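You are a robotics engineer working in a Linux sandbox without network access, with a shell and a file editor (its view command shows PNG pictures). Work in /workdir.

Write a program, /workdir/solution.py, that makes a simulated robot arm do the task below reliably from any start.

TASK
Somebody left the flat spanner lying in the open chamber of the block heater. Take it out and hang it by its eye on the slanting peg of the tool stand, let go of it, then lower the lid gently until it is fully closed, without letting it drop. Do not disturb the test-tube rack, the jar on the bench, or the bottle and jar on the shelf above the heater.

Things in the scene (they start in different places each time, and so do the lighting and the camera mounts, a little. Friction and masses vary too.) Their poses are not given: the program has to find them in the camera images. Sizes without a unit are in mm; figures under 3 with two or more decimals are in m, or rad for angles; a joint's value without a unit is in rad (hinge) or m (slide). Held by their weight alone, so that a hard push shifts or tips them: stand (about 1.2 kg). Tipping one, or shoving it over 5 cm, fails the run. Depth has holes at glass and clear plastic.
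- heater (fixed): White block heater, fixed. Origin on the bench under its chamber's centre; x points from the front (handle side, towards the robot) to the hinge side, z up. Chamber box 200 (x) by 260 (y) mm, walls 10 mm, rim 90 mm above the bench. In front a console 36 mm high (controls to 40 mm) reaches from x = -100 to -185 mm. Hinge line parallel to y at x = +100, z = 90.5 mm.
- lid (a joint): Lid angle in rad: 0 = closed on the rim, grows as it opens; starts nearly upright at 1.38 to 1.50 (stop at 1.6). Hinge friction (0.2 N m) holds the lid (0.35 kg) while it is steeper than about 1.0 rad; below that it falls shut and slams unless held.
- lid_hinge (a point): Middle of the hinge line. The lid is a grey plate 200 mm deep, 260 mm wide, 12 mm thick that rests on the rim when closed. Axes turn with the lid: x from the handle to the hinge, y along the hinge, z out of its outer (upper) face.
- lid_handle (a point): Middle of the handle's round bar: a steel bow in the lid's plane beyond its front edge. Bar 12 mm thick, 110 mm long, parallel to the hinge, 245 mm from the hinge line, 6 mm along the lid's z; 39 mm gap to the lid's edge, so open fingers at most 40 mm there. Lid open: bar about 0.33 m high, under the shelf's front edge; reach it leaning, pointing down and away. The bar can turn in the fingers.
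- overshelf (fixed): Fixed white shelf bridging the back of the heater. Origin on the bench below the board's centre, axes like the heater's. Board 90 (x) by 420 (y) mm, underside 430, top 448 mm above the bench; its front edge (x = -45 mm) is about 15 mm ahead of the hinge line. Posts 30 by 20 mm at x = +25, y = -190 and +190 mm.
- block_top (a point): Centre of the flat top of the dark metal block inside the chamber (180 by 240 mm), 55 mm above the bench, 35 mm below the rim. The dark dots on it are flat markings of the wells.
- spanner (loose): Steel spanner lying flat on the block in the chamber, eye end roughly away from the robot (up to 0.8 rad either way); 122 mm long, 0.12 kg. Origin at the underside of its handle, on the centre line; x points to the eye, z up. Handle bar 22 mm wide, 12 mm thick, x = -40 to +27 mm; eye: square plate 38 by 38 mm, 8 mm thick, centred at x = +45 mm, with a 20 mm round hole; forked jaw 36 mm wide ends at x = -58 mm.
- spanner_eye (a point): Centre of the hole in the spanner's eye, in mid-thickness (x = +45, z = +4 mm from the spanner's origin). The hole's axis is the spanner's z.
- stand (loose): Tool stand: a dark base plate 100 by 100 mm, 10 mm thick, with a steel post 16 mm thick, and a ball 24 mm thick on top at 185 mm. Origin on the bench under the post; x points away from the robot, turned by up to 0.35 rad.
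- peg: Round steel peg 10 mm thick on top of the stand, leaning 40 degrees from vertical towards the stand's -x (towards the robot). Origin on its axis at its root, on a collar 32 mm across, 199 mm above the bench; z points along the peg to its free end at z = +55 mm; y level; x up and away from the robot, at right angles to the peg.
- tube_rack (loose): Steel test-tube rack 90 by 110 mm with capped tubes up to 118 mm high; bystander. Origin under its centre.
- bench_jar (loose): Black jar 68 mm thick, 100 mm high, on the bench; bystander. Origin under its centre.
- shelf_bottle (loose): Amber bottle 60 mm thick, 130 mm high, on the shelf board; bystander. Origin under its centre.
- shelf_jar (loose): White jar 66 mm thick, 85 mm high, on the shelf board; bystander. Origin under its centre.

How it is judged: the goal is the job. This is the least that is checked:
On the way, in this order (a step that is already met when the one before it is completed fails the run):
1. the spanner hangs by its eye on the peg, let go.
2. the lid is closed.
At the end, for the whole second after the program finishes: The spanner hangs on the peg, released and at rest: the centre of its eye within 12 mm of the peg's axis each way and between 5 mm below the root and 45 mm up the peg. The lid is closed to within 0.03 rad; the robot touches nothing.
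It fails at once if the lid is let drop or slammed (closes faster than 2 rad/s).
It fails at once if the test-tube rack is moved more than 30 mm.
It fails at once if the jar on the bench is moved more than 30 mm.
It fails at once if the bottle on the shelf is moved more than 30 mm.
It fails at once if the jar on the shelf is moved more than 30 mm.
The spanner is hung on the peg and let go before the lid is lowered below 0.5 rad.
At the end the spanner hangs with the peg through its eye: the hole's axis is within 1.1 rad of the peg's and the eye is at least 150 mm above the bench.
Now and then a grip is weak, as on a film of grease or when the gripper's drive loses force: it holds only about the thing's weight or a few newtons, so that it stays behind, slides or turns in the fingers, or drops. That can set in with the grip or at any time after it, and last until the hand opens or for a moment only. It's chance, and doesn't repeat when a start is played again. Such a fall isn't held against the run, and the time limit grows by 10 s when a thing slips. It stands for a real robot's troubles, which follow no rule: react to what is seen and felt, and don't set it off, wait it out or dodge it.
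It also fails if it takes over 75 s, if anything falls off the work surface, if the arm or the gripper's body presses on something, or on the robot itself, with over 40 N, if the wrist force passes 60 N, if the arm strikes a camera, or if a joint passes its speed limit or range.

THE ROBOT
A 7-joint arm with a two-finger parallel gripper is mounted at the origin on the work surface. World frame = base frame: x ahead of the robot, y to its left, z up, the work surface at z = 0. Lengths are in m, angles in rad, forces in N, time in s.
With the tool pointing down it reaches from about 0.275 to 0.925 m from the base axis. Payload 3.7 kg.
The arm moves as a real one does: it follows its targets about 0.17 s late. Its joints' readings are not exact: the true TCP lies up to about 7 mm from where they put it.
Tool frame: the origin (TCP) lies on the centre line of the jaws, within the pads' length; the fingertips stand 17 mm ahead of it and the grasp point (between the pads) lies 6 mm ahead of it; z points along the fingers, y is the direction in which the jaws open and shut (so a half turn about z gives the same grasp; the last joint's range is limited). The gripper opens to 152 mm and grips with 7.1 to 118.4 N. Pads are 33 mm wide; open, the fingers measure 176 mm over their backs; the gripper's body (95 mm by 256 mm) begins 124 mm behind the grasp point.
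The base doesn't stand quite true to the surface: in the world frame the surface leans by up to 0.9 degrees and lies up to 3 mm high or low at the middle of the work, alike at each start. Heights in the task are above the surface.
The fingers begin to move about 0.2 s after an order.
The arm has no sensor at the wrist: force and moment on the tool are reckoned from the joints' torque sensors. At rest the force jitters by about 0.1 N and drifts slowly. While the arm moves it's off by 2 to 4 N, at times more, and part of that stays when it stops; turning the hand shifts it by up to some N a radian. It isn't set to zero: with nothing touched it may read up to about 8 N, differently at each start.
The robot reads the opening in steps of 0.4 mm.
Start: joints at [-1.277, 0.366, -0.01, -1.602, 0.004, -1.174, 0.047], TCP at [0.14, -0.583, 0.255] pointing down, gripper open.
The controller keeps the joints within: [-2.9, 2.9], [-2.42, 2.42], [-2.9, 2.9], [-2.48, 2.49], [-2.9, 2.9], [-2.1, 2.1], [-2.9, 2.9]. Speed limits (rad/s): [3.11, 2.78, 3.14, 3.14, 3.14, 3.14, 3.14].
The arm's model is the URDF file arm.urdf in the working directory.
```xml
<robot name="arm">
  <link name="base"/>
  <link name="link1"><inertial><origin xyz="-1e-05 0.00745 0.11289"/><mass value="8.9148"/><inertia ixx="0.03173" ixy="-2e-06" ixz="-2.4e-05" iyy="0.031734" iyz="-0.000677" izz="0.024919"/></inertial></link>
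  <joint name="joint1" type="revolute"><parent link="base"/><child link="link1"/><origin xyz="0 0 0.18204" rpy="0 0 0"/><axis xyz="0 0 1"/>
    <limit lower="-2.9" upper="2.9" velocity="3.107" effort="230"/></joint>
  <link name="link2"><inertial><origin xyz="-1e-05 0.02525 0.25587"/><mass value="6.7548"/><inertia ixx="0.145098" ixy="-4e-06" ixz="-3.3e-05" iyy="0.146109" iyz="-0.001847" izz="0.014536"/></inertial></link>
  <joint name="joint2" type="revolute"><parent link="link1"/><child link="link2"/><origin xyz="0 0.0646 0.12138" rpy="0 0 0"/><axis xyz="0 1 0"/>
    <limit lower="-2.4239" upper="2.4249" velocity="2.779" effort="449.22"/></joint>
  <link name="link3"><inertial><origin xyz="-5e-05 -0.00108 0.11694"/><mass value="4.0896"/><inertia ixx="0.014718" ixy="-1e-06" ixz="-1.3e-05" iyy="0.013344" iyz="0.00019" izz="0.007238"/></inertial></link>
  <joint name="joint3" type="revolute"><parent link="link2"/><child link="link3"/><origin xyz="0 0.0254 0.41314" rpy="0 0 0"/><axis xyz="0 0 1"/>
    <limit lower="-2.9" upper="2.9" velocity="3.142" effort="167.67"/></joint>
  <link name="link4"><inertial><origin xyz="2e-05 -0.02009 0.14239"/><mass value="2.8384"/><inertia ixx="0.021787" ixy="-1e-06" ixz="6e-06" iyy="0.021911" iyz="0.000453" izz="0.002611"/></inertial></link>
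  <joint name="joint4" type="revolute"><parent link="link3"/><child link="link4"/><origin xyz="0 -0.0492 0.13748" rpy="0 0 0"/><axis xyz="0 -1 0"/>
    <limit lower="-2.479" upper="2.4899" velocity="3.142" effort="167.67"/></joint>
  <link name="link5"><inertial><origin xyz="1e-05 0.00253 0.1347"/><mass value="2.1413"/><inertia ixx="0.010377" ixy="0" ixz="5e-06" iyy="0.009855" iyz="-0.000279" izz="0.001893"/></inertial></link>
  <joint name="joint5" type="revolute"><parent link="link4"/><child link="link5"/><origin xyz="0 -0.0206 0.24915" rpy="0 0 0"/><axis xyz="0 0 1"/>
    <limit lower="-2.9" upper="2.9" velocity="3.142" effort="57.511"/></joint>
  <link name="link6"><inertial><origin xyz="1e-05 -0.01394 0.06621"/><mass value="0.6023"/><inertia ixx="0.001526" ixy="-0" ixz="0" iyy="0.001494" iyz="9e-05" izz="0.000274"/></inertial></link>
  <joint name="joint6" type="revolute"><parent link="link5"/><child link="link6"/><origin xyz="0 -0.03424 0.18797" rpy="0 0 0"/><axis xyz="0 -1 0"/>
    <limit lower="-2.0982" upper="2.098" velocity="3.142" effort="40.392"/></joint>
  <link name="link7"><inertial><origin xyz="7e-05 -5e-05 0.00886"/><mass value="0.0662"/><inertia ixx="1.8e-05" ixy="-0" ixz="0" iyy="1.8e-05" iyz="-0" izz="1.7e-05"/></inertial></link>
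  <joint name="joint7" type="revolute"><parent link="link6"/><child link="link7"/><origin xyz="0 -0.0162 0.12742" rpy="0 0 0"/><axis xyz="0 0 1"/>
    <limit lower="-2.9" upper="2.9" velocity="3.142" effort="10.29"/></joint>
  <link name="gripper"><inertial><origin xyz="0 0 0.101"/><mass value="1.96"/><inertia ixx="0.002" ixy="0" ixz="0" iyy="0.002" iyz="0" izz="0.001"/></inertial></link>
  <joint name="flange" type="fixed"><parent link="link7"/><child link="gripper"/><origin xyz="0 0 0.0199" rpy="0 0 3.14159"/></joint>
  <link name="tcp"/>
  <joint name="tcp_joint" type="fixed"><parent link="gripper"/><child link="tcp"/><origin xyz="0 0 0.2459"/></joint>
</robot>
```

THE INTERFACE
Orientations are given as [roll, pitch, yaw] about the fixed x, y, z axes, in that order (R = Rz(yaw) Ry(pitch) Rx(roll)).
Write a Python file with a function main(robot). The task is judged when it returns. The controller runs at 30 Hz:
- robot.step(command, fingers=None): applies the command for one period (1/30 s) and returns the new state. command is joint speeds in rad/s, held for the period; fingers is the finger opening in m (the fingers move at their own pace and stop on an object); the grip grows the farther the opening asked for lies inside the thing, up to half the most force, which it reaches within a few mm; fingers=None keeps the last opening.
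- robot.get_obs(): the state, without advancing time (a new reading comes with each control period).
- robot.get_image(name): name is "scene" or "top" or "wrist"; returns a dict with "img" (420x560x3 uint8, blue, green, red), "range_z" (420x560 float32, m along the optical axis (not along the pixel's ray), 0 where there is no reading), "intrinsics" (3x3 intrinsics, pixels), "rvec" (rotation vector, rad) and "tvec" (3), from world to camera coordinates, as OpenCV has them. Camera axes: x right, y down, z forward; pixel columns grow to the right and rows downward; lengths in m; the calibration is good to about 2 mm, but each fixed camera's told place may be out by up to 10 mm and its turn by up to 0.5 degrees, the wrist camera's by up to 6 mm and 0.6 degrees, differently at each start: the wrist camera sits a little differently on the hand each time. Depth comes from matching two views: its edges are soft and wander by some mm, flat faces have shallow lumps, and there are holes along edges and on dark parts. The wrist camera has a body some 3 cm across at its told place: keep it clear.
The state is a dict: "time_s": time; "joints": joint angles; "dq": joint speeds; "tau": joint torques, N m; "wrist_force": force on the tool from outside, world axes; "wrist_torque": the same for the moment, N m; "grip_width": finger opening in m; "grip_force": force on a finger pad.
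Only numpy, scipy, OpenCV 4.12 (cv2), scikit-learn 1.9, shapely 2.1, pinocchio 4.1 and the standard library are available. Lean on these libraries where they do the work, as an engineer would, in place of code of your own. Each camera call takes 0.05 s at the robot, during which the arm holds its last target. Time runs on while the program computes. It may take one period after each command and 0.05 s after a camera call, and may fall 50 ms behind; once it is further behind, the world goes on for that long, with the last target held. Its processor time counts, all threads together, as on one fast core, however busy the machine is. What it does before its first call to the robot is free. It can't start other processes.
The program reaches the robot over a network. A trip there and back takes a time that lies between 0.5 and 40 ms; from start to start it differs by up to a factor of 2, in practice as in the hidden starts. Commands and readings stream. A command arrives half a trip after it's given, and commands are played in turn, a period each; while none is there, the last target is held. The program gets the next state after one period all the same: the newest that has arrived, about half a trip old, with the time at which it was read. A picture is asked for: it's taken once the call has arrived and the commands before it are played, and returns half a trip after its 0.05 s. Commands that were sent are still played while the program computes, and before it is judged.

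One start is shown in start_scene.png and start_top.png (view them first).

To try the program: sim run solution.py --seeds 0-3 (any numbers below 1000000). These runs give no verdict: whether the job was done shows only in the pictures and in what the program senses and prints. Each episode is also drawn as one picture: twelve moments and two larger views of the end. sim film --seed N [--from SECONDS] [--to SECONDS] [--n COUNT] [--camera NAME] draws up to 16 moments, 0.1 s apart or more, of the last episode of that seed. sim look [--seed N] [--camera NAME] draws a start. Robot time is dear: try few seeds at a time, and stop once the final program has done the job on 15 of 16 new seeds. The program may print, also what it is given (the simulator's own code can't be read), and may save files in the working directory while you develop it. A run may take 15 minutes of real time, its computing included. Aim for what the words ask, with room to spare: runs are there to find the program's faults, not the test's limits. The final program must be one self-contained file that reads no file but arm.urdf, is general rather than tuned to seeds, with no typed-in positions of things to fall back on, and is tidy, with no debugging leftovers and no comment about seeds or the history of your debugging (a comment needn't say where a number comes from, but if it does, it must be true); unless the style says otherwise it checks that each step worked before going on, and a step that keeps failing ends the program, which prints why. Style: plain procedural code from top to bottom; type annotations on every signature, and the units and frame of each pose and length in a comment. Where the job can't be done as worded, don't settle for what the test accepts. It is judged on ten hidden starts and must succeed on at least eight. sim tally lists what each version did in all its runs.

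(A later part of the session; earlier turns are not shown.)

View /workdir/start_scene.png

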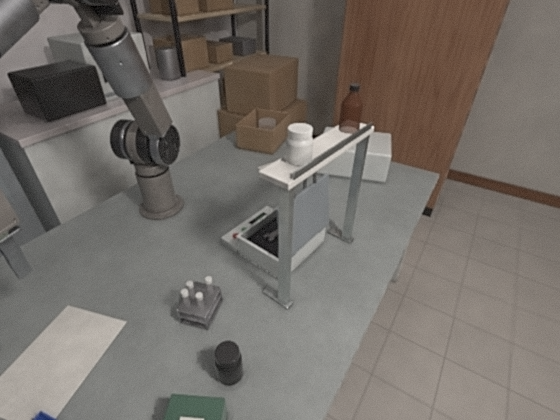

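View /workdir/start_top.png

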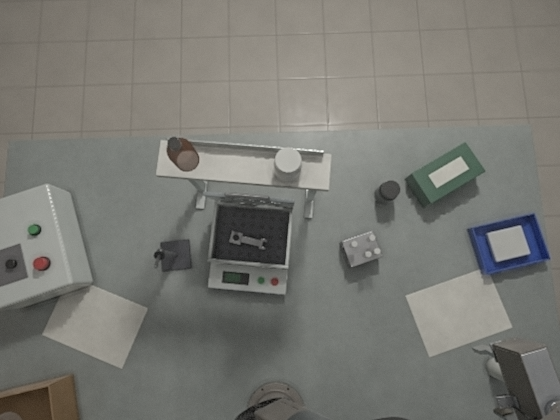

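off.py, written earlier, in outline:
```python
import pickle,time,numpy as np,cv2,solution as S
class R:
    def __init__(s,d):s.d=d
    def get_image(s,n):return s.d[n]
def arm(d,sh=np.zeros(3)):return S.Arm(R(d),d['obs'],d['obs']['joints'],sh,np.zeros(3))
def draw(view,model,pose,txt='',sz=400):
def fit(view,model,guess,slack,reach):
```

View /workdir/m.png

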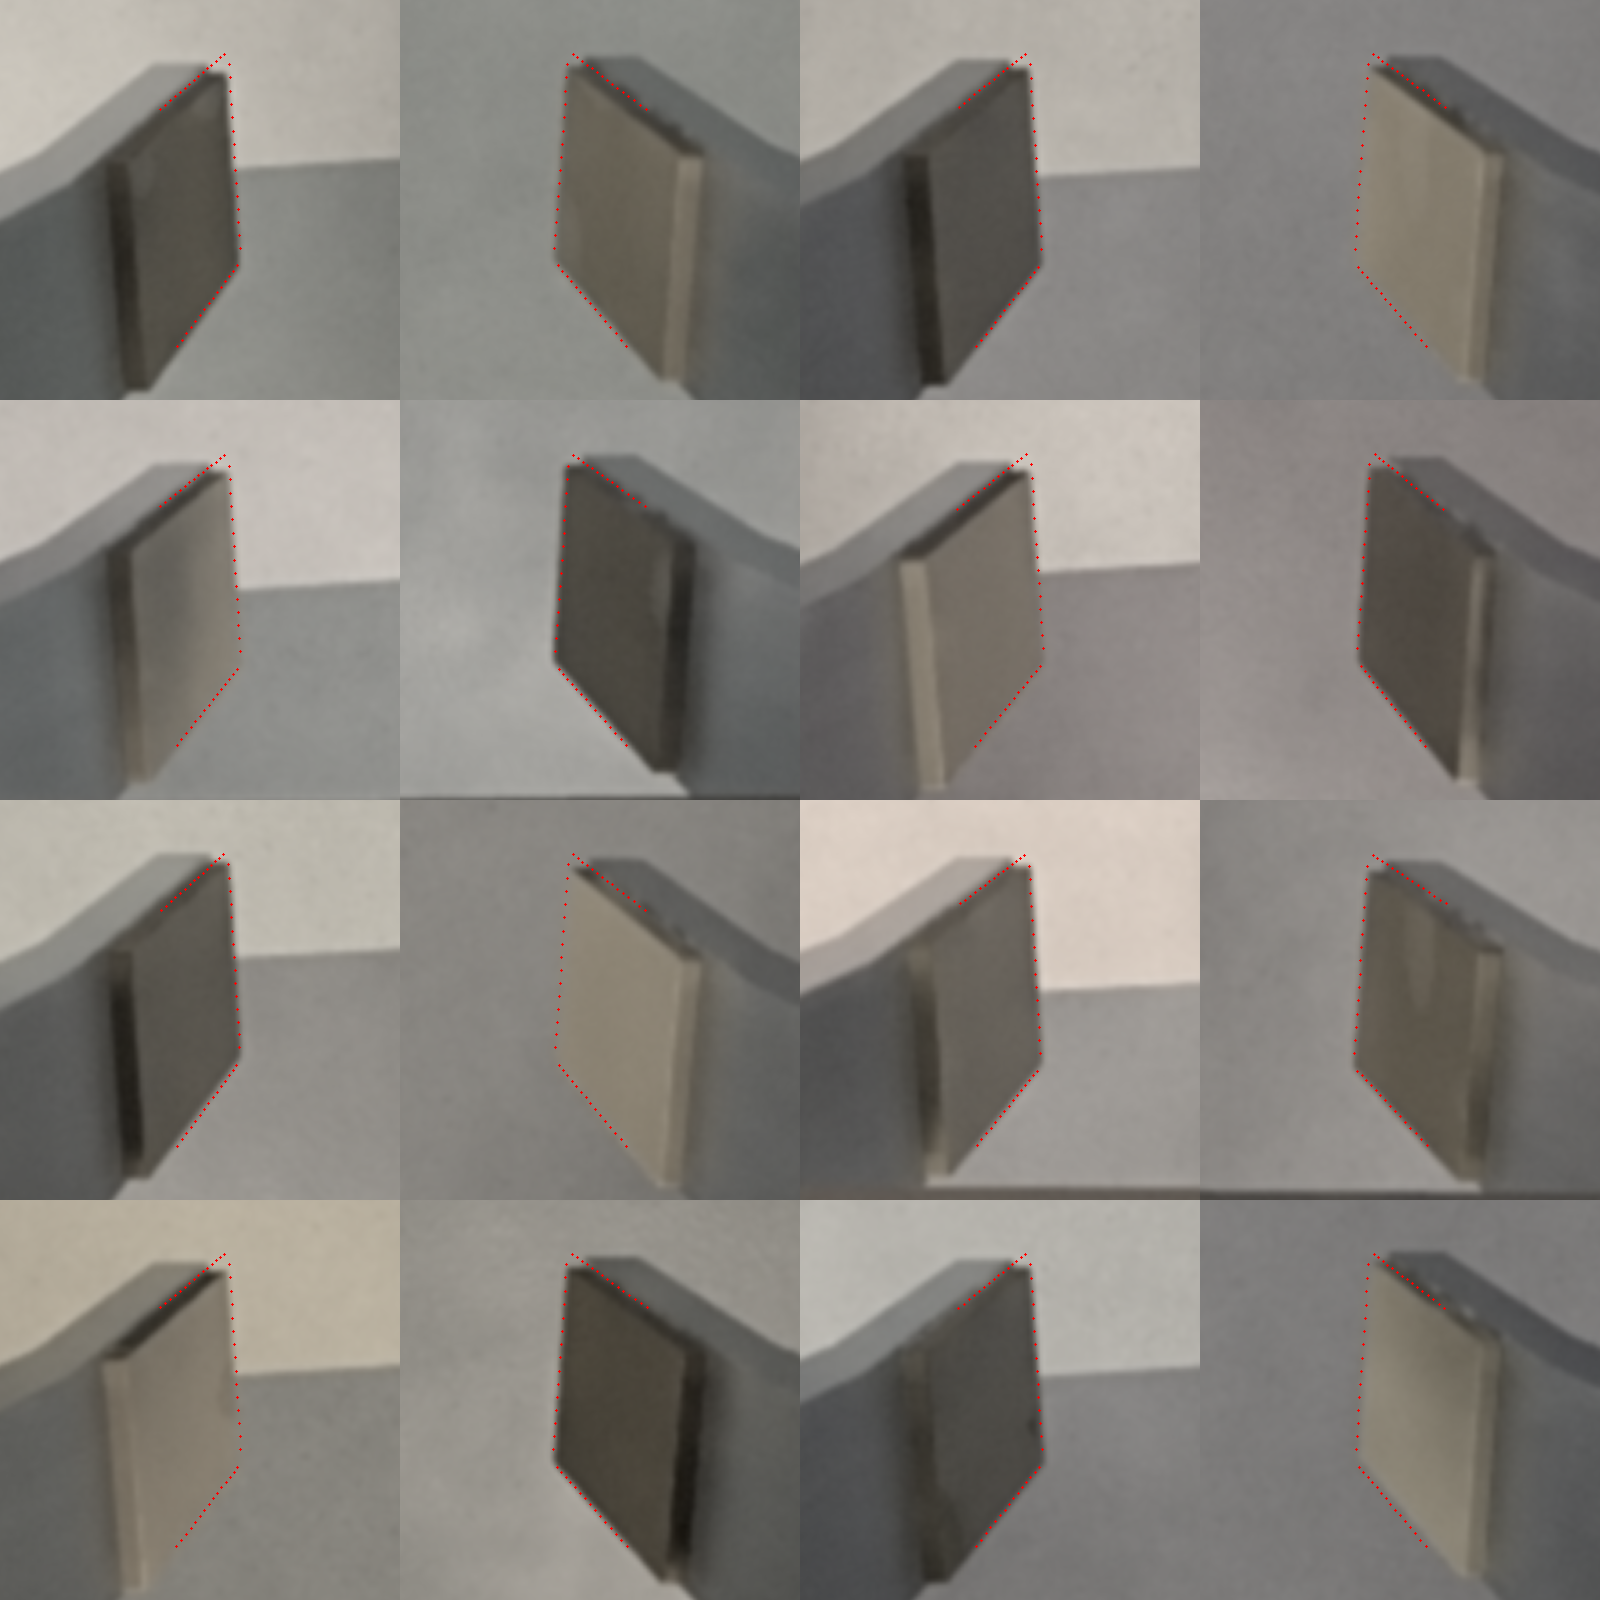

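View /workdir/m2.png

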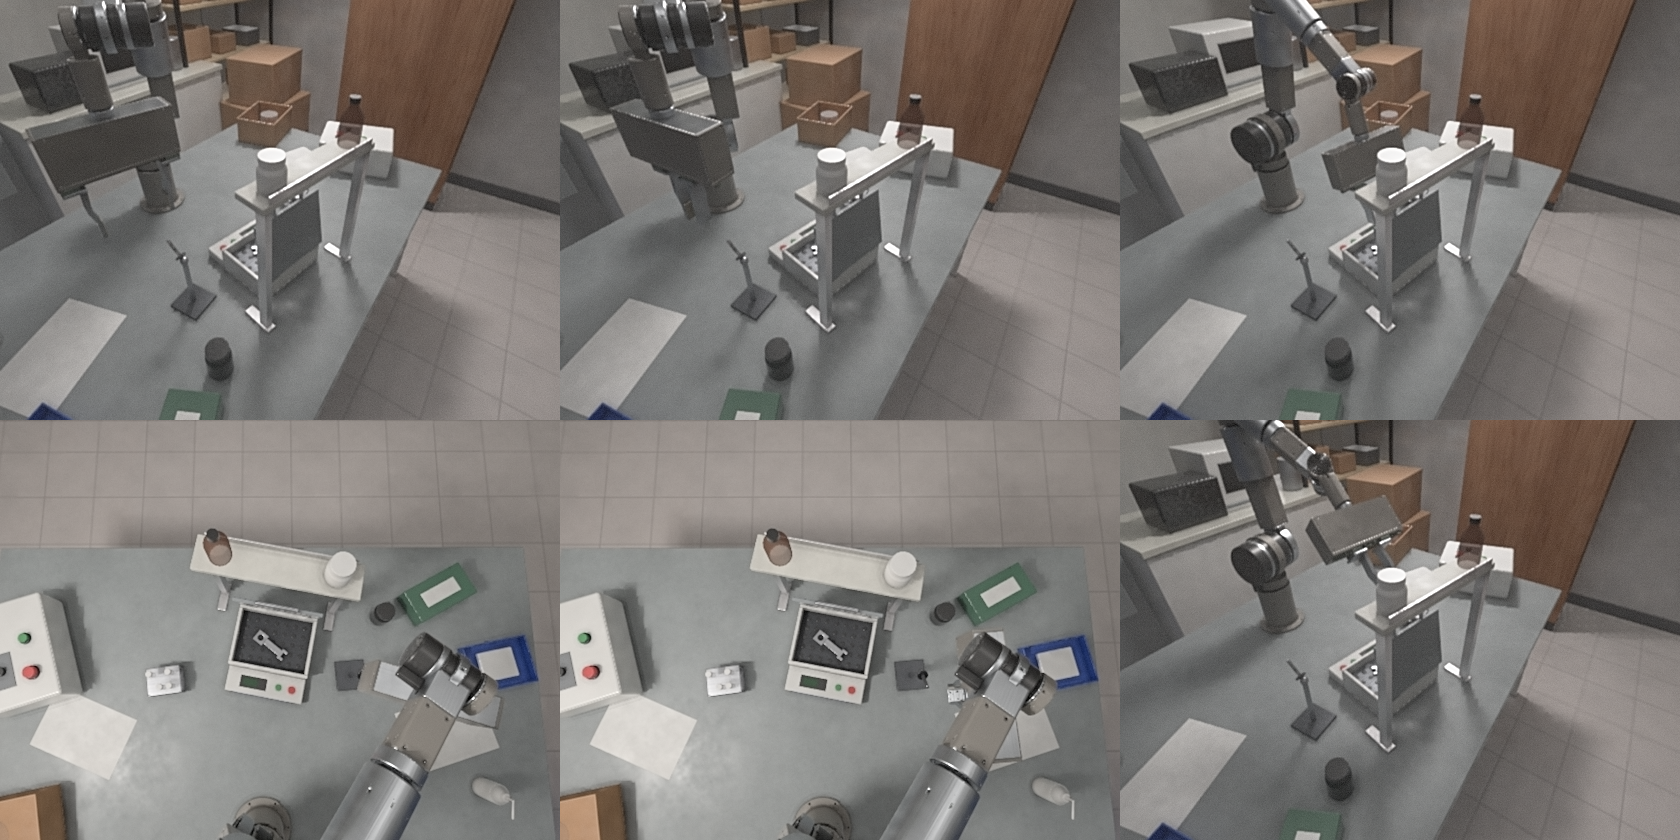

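```bash
cd /workdir; cat > dbg.py <<'E'
from off import *
d=pickle.load(open(f'data/c_6038.pkl','rb'));a=arm(d['start']);S.calibrate_wrist_camera(a);h,st=S.survey(S.look(a,'top'))
v=S.look(arm(d['h0'],a.camera_shift));h=S.find_heater(v,h);sp=S.find_spanner(v,h)
R=S.raised_points(v,sp);L=S.local(h,R);print(len(R),L[(abs(L[:,0])<.075)&(abs(L[:,1])<.1)])
F=S.fixture_points(h,1.385,st)
for nm,O in (('F',F),('R',R)):
  try:print(nm,S.plan_grasp(sp,O))
  except Exception as e:print(nm,e)
g=S.grasp_pose(sp,-.5,.2,.05,.065,0);print(S.local(h,g[:3,3]),h[:3,:3].T@g[:3,2],[S.posture(p) for p in [g,*S.way_up(g)]])
E
python3 dbg.py
```

```text
2102 [[-0.0715 -0.0273  0.2598]
 [ 0.0715 -0.0992  0.2296]
 [ 0.0715 -0.0992  0.2396]
 ...
 [ 0.0714  0.1     0.2543]
 [ 0.0714  0.1     0.2593]
 [ 0.0714  0.1     0.2643]]
F (-0.5, np.float64(0.20943951023931956), np.float64(-0.05235987755982989))
R there is no room for the hand around the spanner
[-0.0192 -0.0019  0.0766] [ 0.1384  0.1476 -0.9793] [array([-0.1022,  0.4532,  0.    , -1.9769,  0.2399, -0.5749, -0.6746]), array([-0.1015,  0.387 , -0.    , -1.9439,  0.209 , -0.6715, -0.636 ]), array([-0.1095,  0.2432,  0.    , -1.967 ,  0.1842, -0.791 , -0.6097])]
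```

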